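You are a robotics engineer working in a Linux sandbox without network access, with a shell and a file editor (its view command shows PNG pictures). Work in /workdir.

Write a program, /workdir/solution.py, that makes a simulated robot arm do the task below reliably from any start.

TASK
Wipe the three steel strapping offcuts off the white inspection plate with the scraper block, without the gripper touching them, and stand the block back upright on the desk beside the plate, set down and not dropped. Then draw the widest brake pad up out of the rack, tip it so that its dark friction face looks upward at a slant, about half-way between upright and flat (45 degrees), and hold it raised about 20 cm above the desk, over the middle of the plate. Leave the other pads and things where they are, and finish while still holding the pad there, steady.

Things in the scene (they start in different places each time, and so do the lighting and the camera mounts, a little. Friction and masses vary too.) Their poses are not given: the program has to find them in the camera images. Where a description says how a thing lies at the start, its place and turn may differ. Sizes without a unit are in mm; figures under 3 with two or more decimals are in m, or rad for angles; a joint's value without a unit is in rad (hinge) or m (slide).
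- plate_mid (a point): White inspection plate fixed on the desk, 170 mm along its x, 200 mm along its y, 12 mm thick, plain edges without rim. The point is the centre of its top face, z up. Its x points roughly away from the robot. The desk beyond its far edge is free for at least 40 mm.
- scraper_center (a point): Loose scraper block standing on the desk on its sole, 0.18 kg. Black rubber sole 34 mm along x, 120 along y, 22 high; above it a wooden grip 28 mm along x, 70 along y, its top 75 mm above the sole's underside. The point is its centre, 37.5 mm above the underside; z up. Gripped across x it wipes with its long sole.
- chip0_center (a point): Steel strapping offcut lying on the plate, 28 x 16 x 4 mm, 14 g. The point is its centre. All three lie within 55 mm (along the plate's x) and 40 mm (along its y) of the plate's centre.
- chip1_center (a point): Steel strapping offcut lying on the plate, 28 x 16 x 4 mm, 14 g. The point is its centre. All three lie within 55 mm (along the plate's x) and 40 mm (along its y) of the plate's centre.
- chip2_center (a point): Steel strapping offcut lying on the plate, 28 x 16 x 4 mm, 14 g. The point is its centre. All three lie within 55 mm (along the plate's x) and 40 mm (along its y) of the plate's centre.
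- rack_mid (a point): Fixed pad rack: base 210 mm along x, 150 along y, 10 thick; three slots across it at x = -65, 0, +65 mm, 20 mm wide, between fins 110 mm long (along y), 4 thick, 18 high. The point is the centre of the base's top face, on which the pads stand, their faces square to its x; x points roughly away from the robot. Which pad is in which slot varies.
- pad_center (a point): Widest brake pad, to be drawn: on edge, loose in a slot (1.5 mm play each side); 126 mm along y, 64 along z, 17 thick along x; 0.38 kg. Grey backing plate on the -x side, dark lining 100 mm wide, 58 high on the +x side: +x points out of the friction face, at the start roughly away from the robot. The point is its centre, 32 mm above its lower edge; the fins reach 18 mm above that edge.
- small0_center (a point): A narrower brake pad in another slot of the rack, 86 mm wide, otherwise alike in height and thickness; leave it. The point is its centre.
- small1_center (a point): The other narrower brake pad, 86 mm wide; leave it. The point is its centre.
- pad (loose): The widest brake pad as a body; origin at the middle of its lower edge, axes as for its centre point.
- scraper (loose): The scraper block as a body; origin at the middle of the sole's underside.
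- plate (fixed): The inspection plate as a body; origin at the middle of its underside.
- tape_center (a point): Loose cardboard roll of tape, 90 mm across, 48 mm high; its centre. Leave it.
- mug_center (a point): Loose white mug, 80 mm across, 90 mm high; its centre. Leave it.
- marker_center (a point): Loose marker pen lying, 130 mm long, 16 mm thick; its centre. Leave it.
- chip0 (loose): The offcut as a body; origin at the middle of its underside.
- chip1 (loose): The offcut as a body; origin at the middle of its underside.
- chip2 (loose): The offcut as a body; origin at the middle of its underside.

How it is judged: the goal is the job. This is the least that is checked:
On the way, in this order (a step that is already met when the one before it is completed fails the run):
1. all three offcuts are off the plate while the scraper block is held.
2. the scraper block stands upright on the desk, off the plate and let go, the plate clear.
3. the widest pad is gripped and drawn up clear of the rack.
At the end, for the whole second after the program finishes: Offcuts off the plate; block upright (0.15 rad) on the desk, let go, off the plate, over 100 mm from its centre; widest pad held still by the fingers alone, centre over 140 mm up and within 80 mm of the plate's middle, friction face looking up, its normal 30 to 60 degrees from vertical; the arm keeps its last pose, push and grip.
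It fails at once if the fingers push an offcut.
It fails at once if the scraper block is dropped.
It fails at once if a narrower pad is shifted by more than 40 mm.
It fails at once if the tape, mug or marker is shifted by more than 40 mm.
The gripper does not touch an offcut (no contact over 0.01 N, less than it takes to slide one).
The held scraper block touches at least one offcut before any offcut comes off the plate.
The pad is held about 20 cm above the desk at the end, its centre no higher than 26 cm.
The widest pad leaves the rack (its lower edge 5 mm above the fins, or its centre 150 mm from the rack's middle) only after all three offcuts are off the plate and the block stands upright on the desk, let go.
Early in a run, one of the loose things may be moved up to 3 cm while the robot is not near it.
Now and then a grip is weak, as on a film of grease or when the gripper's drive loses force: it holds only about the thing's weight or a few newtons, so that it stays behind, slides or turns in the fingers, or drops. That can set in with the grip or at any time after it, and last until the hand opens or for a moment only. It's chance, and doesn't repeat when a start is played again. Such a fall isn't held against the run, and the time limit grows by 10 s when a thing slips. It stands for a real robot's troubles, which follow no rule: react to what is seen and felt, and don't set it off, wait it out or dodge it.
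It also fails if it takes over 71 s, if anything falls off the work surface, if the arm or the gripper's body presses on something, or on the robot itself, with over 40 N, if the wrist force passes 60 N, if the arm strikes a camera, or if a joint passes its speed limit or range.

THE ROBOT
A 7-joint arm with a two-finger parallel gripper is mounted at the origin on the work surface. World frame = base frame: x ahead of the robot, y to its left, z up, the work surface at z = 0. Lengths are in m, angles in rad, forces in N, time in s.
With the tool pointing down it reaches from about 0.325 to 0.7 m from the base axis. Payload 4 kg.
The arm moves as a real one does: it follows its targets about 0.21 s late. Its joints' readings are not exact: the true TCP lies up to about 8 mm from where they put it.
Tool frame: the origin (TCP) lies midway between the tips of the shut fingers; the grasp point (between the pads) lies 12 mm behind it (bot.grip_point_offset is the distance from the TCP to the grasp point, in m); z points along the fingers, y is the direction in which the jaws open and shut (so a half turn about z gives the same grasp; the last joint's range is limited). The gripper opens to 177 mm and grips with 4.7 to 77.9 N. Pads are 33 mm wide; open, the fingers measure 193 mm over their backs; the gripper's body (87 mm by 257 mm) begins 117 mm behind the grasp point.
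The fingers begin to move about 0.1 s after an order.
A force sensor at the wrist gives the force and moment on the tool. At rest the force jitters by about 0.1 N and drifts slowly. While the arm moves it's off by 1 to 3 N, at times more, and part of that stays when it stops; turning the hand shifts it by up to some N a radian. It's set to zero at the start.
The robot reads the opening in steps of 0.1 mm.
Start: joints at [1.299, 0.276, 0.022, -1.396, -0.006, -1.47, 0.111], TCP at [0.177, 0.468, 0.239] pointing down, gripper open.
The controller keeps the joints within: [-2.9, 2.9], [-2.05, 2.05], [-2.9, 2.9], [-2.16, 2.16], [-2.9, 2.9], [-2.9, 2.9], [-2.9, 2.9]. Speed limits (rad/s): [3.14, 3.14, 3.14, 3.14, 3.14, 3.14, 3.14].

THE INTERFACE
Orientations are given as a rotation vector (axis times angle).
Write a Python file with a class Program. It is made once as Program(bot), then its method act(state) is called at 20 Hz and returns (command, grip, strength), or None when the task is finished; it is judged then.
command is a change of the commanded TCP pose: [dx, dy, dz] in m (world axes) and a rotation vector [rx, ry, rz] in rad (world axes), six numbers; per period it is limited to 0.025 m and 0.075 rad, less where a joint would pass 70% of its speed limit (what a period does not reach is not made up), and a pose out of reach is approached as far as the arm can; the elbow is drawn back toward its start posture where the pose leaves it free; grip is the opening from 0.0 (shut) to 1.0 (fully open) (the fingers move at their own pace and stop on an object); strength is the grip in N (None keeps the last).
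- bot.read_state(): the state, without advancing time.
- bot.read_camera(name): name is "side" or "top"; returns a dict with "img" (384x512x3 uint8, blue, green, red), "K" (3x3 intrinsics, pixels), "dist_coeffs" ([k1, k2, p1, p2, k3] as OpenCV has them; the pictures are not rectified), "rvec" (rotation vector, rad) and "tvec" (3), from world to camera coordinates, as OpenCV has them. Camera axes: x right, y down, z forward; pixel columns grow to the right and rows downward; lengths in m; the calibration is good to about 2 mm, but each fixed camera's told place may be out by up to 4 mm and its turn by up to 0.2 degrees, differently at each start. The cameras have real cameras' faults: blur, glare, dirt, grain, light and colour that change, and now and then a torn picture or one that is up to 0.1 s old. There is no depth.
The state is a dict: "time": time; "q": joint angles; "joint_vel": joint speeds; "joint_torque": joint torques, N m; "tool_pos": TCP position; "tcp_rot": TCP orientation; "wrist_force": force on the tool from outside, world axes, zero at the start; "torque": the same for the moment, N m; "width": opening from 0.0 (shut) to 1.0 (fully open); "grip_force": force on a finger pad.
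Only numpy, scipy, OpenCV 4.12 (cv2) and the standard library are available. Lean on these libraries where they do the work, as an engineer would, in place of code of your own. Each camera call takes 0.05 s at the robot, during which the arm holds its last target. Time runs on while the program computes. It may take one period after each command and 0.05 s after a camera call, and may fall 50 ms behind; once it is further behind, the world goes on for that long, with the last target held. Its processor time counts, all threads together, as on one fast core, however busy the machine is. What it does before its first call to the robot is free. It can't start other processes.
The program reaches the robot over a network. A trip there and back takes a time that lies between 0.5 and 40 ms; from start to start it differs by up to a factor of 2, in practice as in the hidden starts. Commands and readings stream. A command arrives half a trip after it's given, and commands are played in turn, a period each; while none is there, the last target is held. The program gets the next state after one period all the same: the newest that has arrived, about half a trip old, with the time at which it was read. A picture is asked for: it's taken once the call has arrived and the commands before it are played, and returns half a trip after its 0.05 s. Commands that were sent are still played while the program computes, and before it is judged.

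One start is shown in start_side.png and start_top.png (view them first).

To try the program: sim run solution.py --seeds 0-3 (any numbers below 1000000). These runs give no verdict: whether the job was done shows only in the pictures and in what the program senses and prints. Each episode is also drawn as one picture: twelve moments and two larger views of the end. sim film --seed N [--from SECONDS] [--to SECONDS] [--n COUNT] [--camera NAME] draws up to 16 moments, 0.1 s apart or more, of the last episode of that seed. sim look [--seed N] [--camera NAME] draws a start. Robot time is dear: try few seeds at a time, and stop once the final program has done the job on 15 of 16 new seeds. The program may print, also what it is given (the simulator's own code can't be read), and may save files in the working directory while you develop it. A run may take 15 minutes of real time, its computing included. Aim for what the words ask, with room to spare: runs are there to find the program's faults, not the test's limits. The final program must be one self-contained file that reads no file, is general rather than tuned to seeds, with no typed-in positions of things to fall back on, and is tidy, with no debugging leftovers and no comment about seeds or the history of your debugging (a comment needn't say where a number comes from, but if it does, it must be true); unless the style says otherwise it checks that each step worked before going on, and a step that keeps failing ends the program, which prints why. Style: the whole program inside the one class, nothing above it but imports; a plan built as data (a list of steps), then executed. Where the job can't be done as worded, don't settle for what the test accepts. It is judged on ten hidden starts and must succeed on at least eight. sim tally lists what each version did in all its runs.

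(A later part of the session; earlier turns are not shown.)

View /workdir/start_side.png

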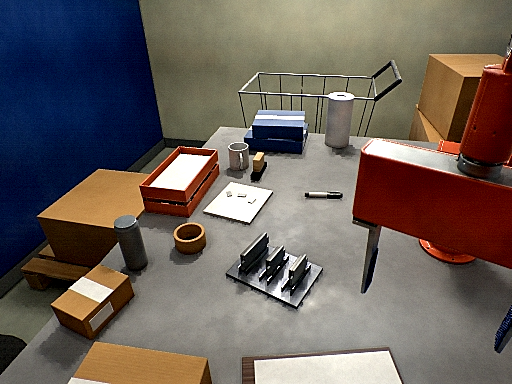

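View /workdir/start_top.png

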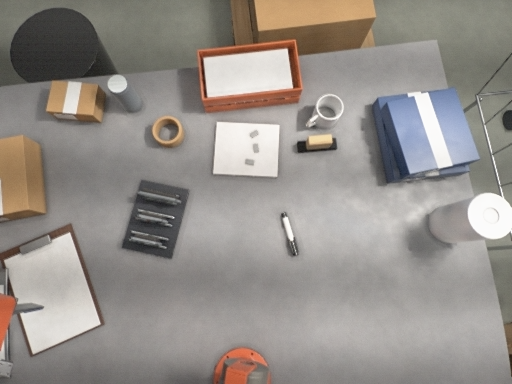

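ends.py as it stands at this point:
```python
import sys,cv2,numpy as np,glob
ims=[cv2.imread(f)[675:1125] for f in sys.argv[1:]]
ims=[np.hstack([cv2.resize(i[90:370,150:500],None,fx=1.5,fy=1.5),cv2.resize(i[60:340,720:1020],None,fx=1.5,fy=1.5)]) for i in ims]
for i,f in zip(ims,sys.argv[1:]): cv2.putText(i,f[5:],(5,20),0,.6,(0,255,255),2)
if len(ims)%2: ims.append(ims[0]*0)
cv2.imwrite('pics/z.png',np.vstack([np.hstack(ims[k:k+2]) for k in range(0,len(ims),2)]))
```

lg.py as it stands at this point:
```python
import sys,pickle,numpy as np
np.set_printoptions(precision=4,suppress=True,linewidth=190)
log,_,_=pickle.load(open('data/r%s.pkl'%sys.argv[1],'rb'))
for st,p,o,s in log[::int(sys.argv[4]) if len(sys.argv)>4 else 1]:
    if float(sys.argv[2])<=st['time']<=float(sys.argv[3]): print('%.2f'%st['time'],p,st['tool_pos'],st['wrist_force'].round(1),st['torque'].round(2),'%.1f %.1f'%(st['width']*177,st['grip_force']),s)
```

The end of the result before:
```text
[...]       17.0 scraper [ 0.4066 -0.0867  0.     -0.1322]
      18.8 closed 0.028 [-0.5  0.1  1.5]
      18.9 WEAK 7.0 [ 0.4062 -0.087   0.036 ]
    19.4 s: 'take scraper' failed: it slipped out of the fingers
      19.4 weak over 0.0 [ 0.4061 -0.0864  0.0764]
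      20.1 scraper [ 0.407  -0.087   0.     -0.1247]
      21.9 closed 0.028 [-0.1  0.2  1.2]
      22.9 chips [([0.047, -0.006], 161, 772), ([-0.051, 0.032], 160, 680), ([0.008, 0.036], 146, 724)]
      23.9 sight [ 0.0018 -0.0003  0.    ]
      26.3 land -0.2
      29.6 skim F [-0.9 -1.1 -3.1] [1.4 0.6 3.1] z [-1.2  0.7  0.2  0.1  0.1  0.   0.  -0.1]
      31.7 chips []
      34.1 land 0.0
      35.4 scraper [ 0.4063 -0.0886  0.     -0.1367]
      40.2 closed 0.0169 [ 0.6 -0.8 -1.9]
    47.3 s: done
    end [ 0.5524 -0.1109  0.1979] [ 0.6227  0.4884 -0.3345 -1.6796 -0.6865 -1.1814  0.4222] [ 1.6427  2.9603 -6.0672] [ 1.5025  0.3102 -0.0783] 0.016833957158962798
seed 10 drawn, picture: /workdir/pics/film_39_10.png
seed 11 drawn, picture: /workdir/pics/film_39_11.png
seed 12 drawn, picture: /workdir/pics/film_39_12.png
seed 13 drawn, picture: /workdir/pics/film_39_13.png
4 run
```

```bash
cd /workdir; python3 ends.py pics/film_35_*.png; python3 lg.py 522413 7.7 12.8 2;  python3 lg.py 522413 18.7 19.5; python3 lg.py 355332 5.6 7.2 2
```

View /workdir/pics/z.png

```text
7.75 [ 0.4421 -0.3339  0.036 ] [ 0.4421 -0.3339  0.0361] [ 0.6 -0.2  0.4] [-0.    0.01  0.01] 53.1 0.0 14.0
7.85 [ 0.4421 -0.3339  0.036 ] [ 0.442  -0.3339  0.0358] [0.4 0.1 0.2] [0.   0.01 0.01] 33.7 0.0 14.0
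7.95 [ 0.4421 -0.3339  0.036 ] [ 0.4426 -0.3342  0.0357] [ 0.7 -0.   2.3] [0.05 0.01 0.  ] 27.9 14.0 14.0
8.05 [ 0.4421 -0.3339  0.0414] [ 0.4426 -0.3342  0.0357] [ 0.5 -0.1  4.2] [ 0.05  0.02 -0.  ] 27.9 13.9 14.0
8.15 [ 0.4421 -0.3339  0.0541] [ 0.4426 -0.3342  0.0357] [0.5 0.  5.6] [0.03 0.03 0.  ] 27.9 13.9 14.0
8.25 [ 0.4421 -0.3339  0.0686] [ 0.4421 -0.3336  0.0363] [ 1.4 -0.9 -2.8] [-0.12 -0.17  0.01] 27.9 14.0 14.0
8.35 [ 0.4421 -0.3339  0.0831] [ 0.4379 -0.3312  0.0433] [-1.5  1.2 -3.6] [0.13 0.2  0.01] 27.9 14.0 14.0
8.45 [ 0.4421 -0.3339  0.0922] [ 0.4402 -0.333   0.0569] [ 0.6  0.3 -1.2] [-0.02 -0.03  0.01] 27.9 13.9 14.0
8.55 [ 0.4421 -0.3339  0.094 ] [ 0.4422 -0.334   0.0711] [ 0.5  0.8 -2.4] [-0.01 -0.02  0.02] 27.9 14.0 14.0
8.65 [ 0.4421 -0.3339  0.094 ] [ 0.4426 -0.3343  0.0828] [ 1.  -0.2 -0.9] [0.   0.01 0.01] 27.9 14.0 14.0
8.75 [ 0.4421 -0.3339  0.094 ] [ 0.4424 -0.3342  0.0894] [ 0.  -0.6 -1. ] [-0.02  0.01  0.  ] 27.9 14.0 14.0
8.85 [ 0.4421 -0.3339  0.094 ] [ 0.4421 -0.3339  0.092 ] [ 0.3  0.  -1.8] [-0.    0.01  0.  ] 27.9 14.0 14.0
8.95 [ 0.4422 -0.3324  0.094 ] [ 0.442  -0.3338  0.093 ] [ 0.1 -0.1 -2.3] [0.   0.02 0.01] 27.9 14.0 14.0
9.20 [ 0.443  -0.3249  0.094 ] [ 0.442  -0.3338  0.0938] [ 0.3 -0.1 -2.4] [-0.    0.01  0.02] 27.9 14.0 14.0
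9.30 [ 0.4445 -0.3114  0.094 ] [ 0.4424 -0.3337  0.0944] [ 0.1 -0.6 -2.8] [-0.02  0.02  0.01] 27.9 14.0 14.0
9.40 [ 0.4465 -0.2919  0.0939] [ 0.4428 -0.3304  0.0955] [-0.4 -0.8 -1.8] [-0.1   0.05  0.01] 27.9 14.0 14.0
9.50 [ 0.4491 -0.2679  0.0939] [ 0.4437 -0.3203  0.095 ] [ 0.3 -1.2 -2.3] [-0.1   0.03  0.01] 27.9 14.0 14.0
9.60 [ 0.4517 -0.2438  0.0939] [ 0.4455 -0.3045  0.0946] [-0.  -0.8 -1. ] [-0.1   0.02  0.02] 27.9 14.0 14.0
9.70 [ 0.4542 -0.2198  0.0939] [ 0.4481 -0.284   0.0946] [ 0.8 -0.5 -1.6] [-0.03  0.01  0.  ] 27.9 14.0 14.0
9.80 [ 0.4568 -0.1958  0.0938] [ 0.4509 -0.2614  0.0947] [ 0.4  0.1 -0.7] [-0.02  0.01  0.02] 27.9 14.0 14.0
9.90 [ 0.4593 -0.1718  0.0938] [ 0.4536 -0.2379  0.0948] [ 0.3 -0.3 -2.3] [-0.    0.01  0.02] 27.9 14.0 14.0
10.00 [ 0.4619 -0.1478  0.0938] [ 0.4562 -0.214   0.0948] [-0.2  0.2 -2.1] [-0.    0.01  0.01] 27.9 14.0 14.0
10.10 [ 0.4645 -0.1238  0.0937] [ 0.4588 -0.1901  0.0948] [-0.2 -0.2 -1.2] [-0.02  0.02  0.01] 27.9 14.0 14.0
10.20 [ 0.4665 -0.1043  0.0937] [ 0.4613 -0.1661  0.0948] [ 0.9  0.4 -1.9] [-0.01  0.01  0.01] 27.9 14.0 14.0
10.30 [ 0.468  -0.0908  0.0937] [ 0.4639 -0.1422  0.0948] [-0.6 -0.6 -1.7] [0.   0.02 0.  ] 27.9 14.0 14.0
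10.40 [ 0.4688 -0.0833  0.0937] [ 0.4665 -0.1187  0.0948] [ 0.5  2.  -1.6] [ 0.31 -0.05  0.01] 27.9 14.0 14.0
10.50 [ 0.4689 -0.0818  0.0937] [ 0.4679 -0.1018  0.0948] [ 0.2  0.4 -0.9] [0.08 0.01 0.01] 27.9 14.0 14.0
10.60 [ 0.4689 -0.0818  0.0937] [ 0.4689 -0.0903  0.0946] [ 0.5 -0.  -2.2] [ 0.11 -0.    0.01] 27.9 14.0 14.0
10.70 [ 0.4689 -0.0818  0.0937] [ 0.4691 -0.0848  0.0943] [ 0.5  0.4 -1.6] [0.03 0.02 0.02] 27.9 14.0 14.0
10.80 [ 0.4689 -0.0818  0.0937] [ 0.4692 -0.0822  0.094 ] [ 0.4  0.  -2.5] [0.02 0.02 0.02] 27.9 14.0 14.0
11.05 [ 0.4696 -0.0819  0.0932] [ 0.469  -0.0822  0.0942] [ 0.3  0.1 -2.1] [-0.02  0.01  0.02] 27.9 14.0 14.0
11.15 [ 0.4696 -0.0819  0.0907] [ 0.4689 -0.0825  0.0942] [ 0.4 -0.  -2.2] [-0.01  0.01  0.01] 27.9 14.0 14.0
11.25 [ 0.4696 -0.0819  0.0862] [ 0.4688 -0.0823  0.0942] [ 0.3 -0.  -2. ] [-0.    0.02  0.01] 27.9 14.0 14.0
11.35 [ 0.4696 -0.0819  0.0812] [ 0.4689 -0.0822  0.0933] [ 0.3 -0.1 -1.6] [0.   0.04 0.01] 27.9 14.0 14.0
11.45 [ 0.4696 -0.0819  0.0762] [ 0.4697 -0.0821  0.0901] [ 0.7  0.1 -1.8] [-0.   -0.01  0.01] 27.9 14.0 14.0
11.55 [ 0.4696 -0.0819  0.0712] [ 0.4696 -0.082   0.0853] [ 0.3 -0.3 -2. ] [0.   0.01 0.01] 27.9 14.0 14.0
11.65 [ 0.4696 -0.0819  0.0662] [ 0.4696 -0.0819  0.0802] [ 0.1 -0.6 -2.9] [-0.    0.01  0.01] 27.9 14.0 14.0
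11.75 [ 0.4696 -0.0819  0.0614] [ 0.4696 -0.0819  0.0752] [ 0.2 -0.  -2.3] [-0.01  0.02  0.01] 27.9 14.0 14.0
11.85 [ 0.4696 -0.0819  0.0575] [ 0.4696 -0.0819  0.0701] [ 0.8  0.2 -2.2] [-0.02  0.01  0.02] 27.9 14.0 14.0
11.95 [ 0.4696 -0.0819  0.0545] [ 0.4696 -0.0819  0.0652] [ 0.9 -0.6 -2. ] [-0.01  0.01  0.01] 27.9 14.0 14.0
12.05 [ 0.4696 -0.0819  0.0523] [ 0.4696 -0.0819  0.0609] [ 0.4 -0.8 -2.5] [-0.    0.01  0.02] 27.9 14.0 14.0
12.15 [ 0.4696 -0.0819  0.0508] [ 0.4696 -0.0819  0.0573] [ 0.  -0.1 -2.2] [-0.02  0.01  0.01] 27.9 14.0 14.0
12.25 [ 0.4696 -0.0819  0.0498] [ 0.4696 -0.0819  0.0545] [ 0.3  0.  -2.2] [-0.01  0.02  0.01] 27.9 14.0 14.0
12.35 [ 0.4696 -0.0819  0.0527] [ 0.4697 -0.0821  0.0527] [-0.4  0.1  2.6] [0.27 0.11 0.02] 27.9 14.0 14.0
12.45 [ 0.4696 -0.0819  0.0604] [ 0.47   -0.0827  0.0521] [-1.5  1.1  8.1] [0.51 0.5  0.11] 27.9 14.0 14.0
12.55 [ 0.4696 -0.0819  0.0783] [ 0.4699 -0.0827  0.0521] [-0.4 -0.2  6.5] [0.21 0.12 0.08] 27.9 14.0 14.0
12.65 [ 0.4696 -0.0819  0.0911] [ 0.4687 -0.0824  0.0535] [ 1.1 -0.1 -3.9] [ 0.01 -0.03  0.02] 27.9 14.0 14.0
12.75 [ 0.4675 -0.0821  0.0937] [ 0.4661 -0.0825  0.0645] [-0.6  0.6 -2.6] [-0.01  0.09  0.01] 27.9 14.0 14.0
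18.71 [ 0.4064 -0.0869  0.036 ] [ 0.4062 -0.087   0.0361] [-0.4  0.5  1.9] [0.19 0.32 0.02] 28.0 13.9 14.0
18.76 [ 0.4064 -0.0869  0.036 ] [ 0.4062 -0.0871  0.0361] [-0.6  0.2  1.9] [0.13 0.28 0.01] 28.0 13.9 14.0
18.81 [ 0.4064 -0.0869  0.0378] [ 0.4062 -0.087   0.0361] [-0.5  0.1  1.5] [0.12 0.27 0.01] 28.0 13.9 14.0
18.86 [ 0.4064 -0.0869  0.0414] [ 0.4062 -0.087   0.0361] [-0.6  0.2  2.2] [0.13 0.27 0.01] 28.0 13.9 14.0
18.91 [ 0.4064 -0.0869  0.0469] [ 0.4062 -0.087   0.036 ] [-0.2 -0.3  0. ] [0.03 0.26 0.01] 27.9 7.0 14.0
18.96 [ 0.4064 -0.0869  0.0541] [ 0.4061 -0.087   0.036 ] [-0.1 -0.3 -0.4] [0.03 0.17 0.01] 27.9 5.0 14.0
19.01 [ 0.4064 -0.0869  0.0614] [ 0.4061 -0.087   0.036 ] [ 0.7 -0.4 -0.4] [-0.01 -0.02  0.01] 27.9 4.8 14.0
19.06 [ 0.4064 -0.0869  0.0686] [ 0.406  -0.087   0.0368] [ 1.4 -0.2 -1.7] [-0.01 -0.23  0.01] 27.9 4.8 14.0
19.11 [ 0.4064 -0.0869  0.0759] [ 0.4059 -0.0869  0.0402] [ 1.5 -0.2 -1.1] [-0.03 -0.3   0.01] 27.9 4.8 14.0
19.16 [ 0.4064 -0.0869  0.0831] [ 0.4059 -0.0868  0.0451] [ 0.9  0.2 -0.8] [-0.03 -0.24  0.02] 27.9 4.8 14.0
19.21 [ 0.4064 -0.0869  0.0886] [ 0.406  -0.0866  0.051 ] [ 1.1 -0.2  0.1] [-0.02 -0.12  0.  ] 27.9 4.8 14.0
19.26 [ 0.4064 -0.0869  0.0922] [ 0.406  -0.0865  0.0573] [ 0.7 -0.4 -0.1] [ 0.01 -0.06 -0.  ] 27.9 4.8 14.0
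19.31 [ 0.4064 -0.0869  0.094 ] [ 0.4061 -0.0864  0.0638] [ 0.6 -0.4  1. ] [-0.   -0.04  0.01] 27.9 4.7 14.0
19.36 [ 0.4064 -0.0869  0.094 ] [ 0.4062 -0.0864  0.0704] [0.5 0.2 0.4] [0.01 0.02 0.01] 27.9 4.7 14.0
19.41 [ 0.4064 -0.0869  0.0974] [ 0.4061 -0.0864  0.0764] [0.2 0.7 0.6] [-0.    0.02  0.01] 15.8 0.0 14.0
19.46 [ 0.4064 -0.0869  0.1043] [ 0.4061 -0.0865  0.0816] [ 0.  -0.2  0.5] [0.   0.01 0.02] 5.6 0.0 14.0
5.69 [0.4721 0.3329 0.039 ] [0.4728 0.3323 0.0389] [-1.8  2.8  0.1] [-0.02 -0.03 -0.11] 16.8 41.4 45.0
5.79 [0.4721 0.3329 0.039 ] [0.4728 0.3323 0.0389] [-1.9  2.8  0.5] [-0.02 -0.01 -0.12] 16.8 34.2 45.0
5.89 [0.4721 0.3329 0.039 ] [0.4728 0.3323 0.0389] [-2.   2.8  1.6] [-0.01  0.03 -0.12] 16.8 34.1 45.0
5.99 [0.4721 0.3329 0.039 ] [0.4728 0.3323 0.0389] [-1.8  2.9  2. ] [ 0.    0.05 -0.12] 16.8 34.1 45.0
6.09 [0.4721 0.3329 0.039 ] [0.4728 0.3323 0.0389] [-2.   2.9  2.4] [ 0.01  0.06 -0.11] 16.8 34.1 45.0
6.19 [0.4721 0.3329 0.0425] [0.4728 0.3323 0.0389] [-1.9  2.8  2.7] [-0.01  0.04 -0.12] 16.8 34.1 45.0
6.29 [0.4721 0.3329 0.046 ] [0.4728 0.3323 0.0389] [-1.9  2.9  2.7] [-0.01  0.02 -0.12] 16.8 34.1 45.0
6.39 [0.4721 0.3329 0.0495] [0.4728 0.3323 0.0389] [-1.4  3.   2.6] [ 0.04 -0.05 -0.11] 16.8 34.1 45.0
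6.49 [0.4721 0.3329 0.053 ] [0.4716 0.3314 0.0392] [ 0.3  3.5 -3.9] [ 0.27 -0.64 -0.1 ] 16.8 34.1 45.0
6.59 [0.4721 0.3329 0.0565] [0.4719 0.3309 0.0427] [-0.3  2.7 -3.4] [ 0.22 -0.43 -0.09] 16.8 34.1 45.0
6.69 [0.4721 0.3329 0.06  ] [0.4722 0.3304 0.0473] [-0.6  2.1 -3.3] [ 0.07 -0.29 -0.04] 16.8 34.1 45.0
6.79 [0.4721 0.3329 0.0635] [0.4722 0.3307 0.0518] [-1.5  2.2 -3.3] [ 0.04 -0.09 -0.07] 16.8 34.1 45.0
6.89 [0.4721 0.3329 0.0684] [0.4724 0.3307 0.056 ] [-2.1  2.2 -3.1] [-0.01  0.03 -0.08] 16.7 34.1 45.0
6.99 [0.4721 0.3329 0.0797] [0.4727 0.331  0.06  ] [-1.6  2.6 -3.1] [-0.02 -0.04 -0.08] 16.7 34.1 45.0
7.09 [0.4721 0.3329 0.0975] [0.473  0.3317 0.065 ] [-2.6  1.4  2. ] [ 0.01 -0.18 -0.1 ] 15.2 34.0 45.0
7.19 [0.4721 0.3329 0.1067] [0.4716 0.3314 0.0737] [-2.2  2.6 -0.8] [-0.03  0.01 -0.1 ] 2.6 0.0 6.0
```

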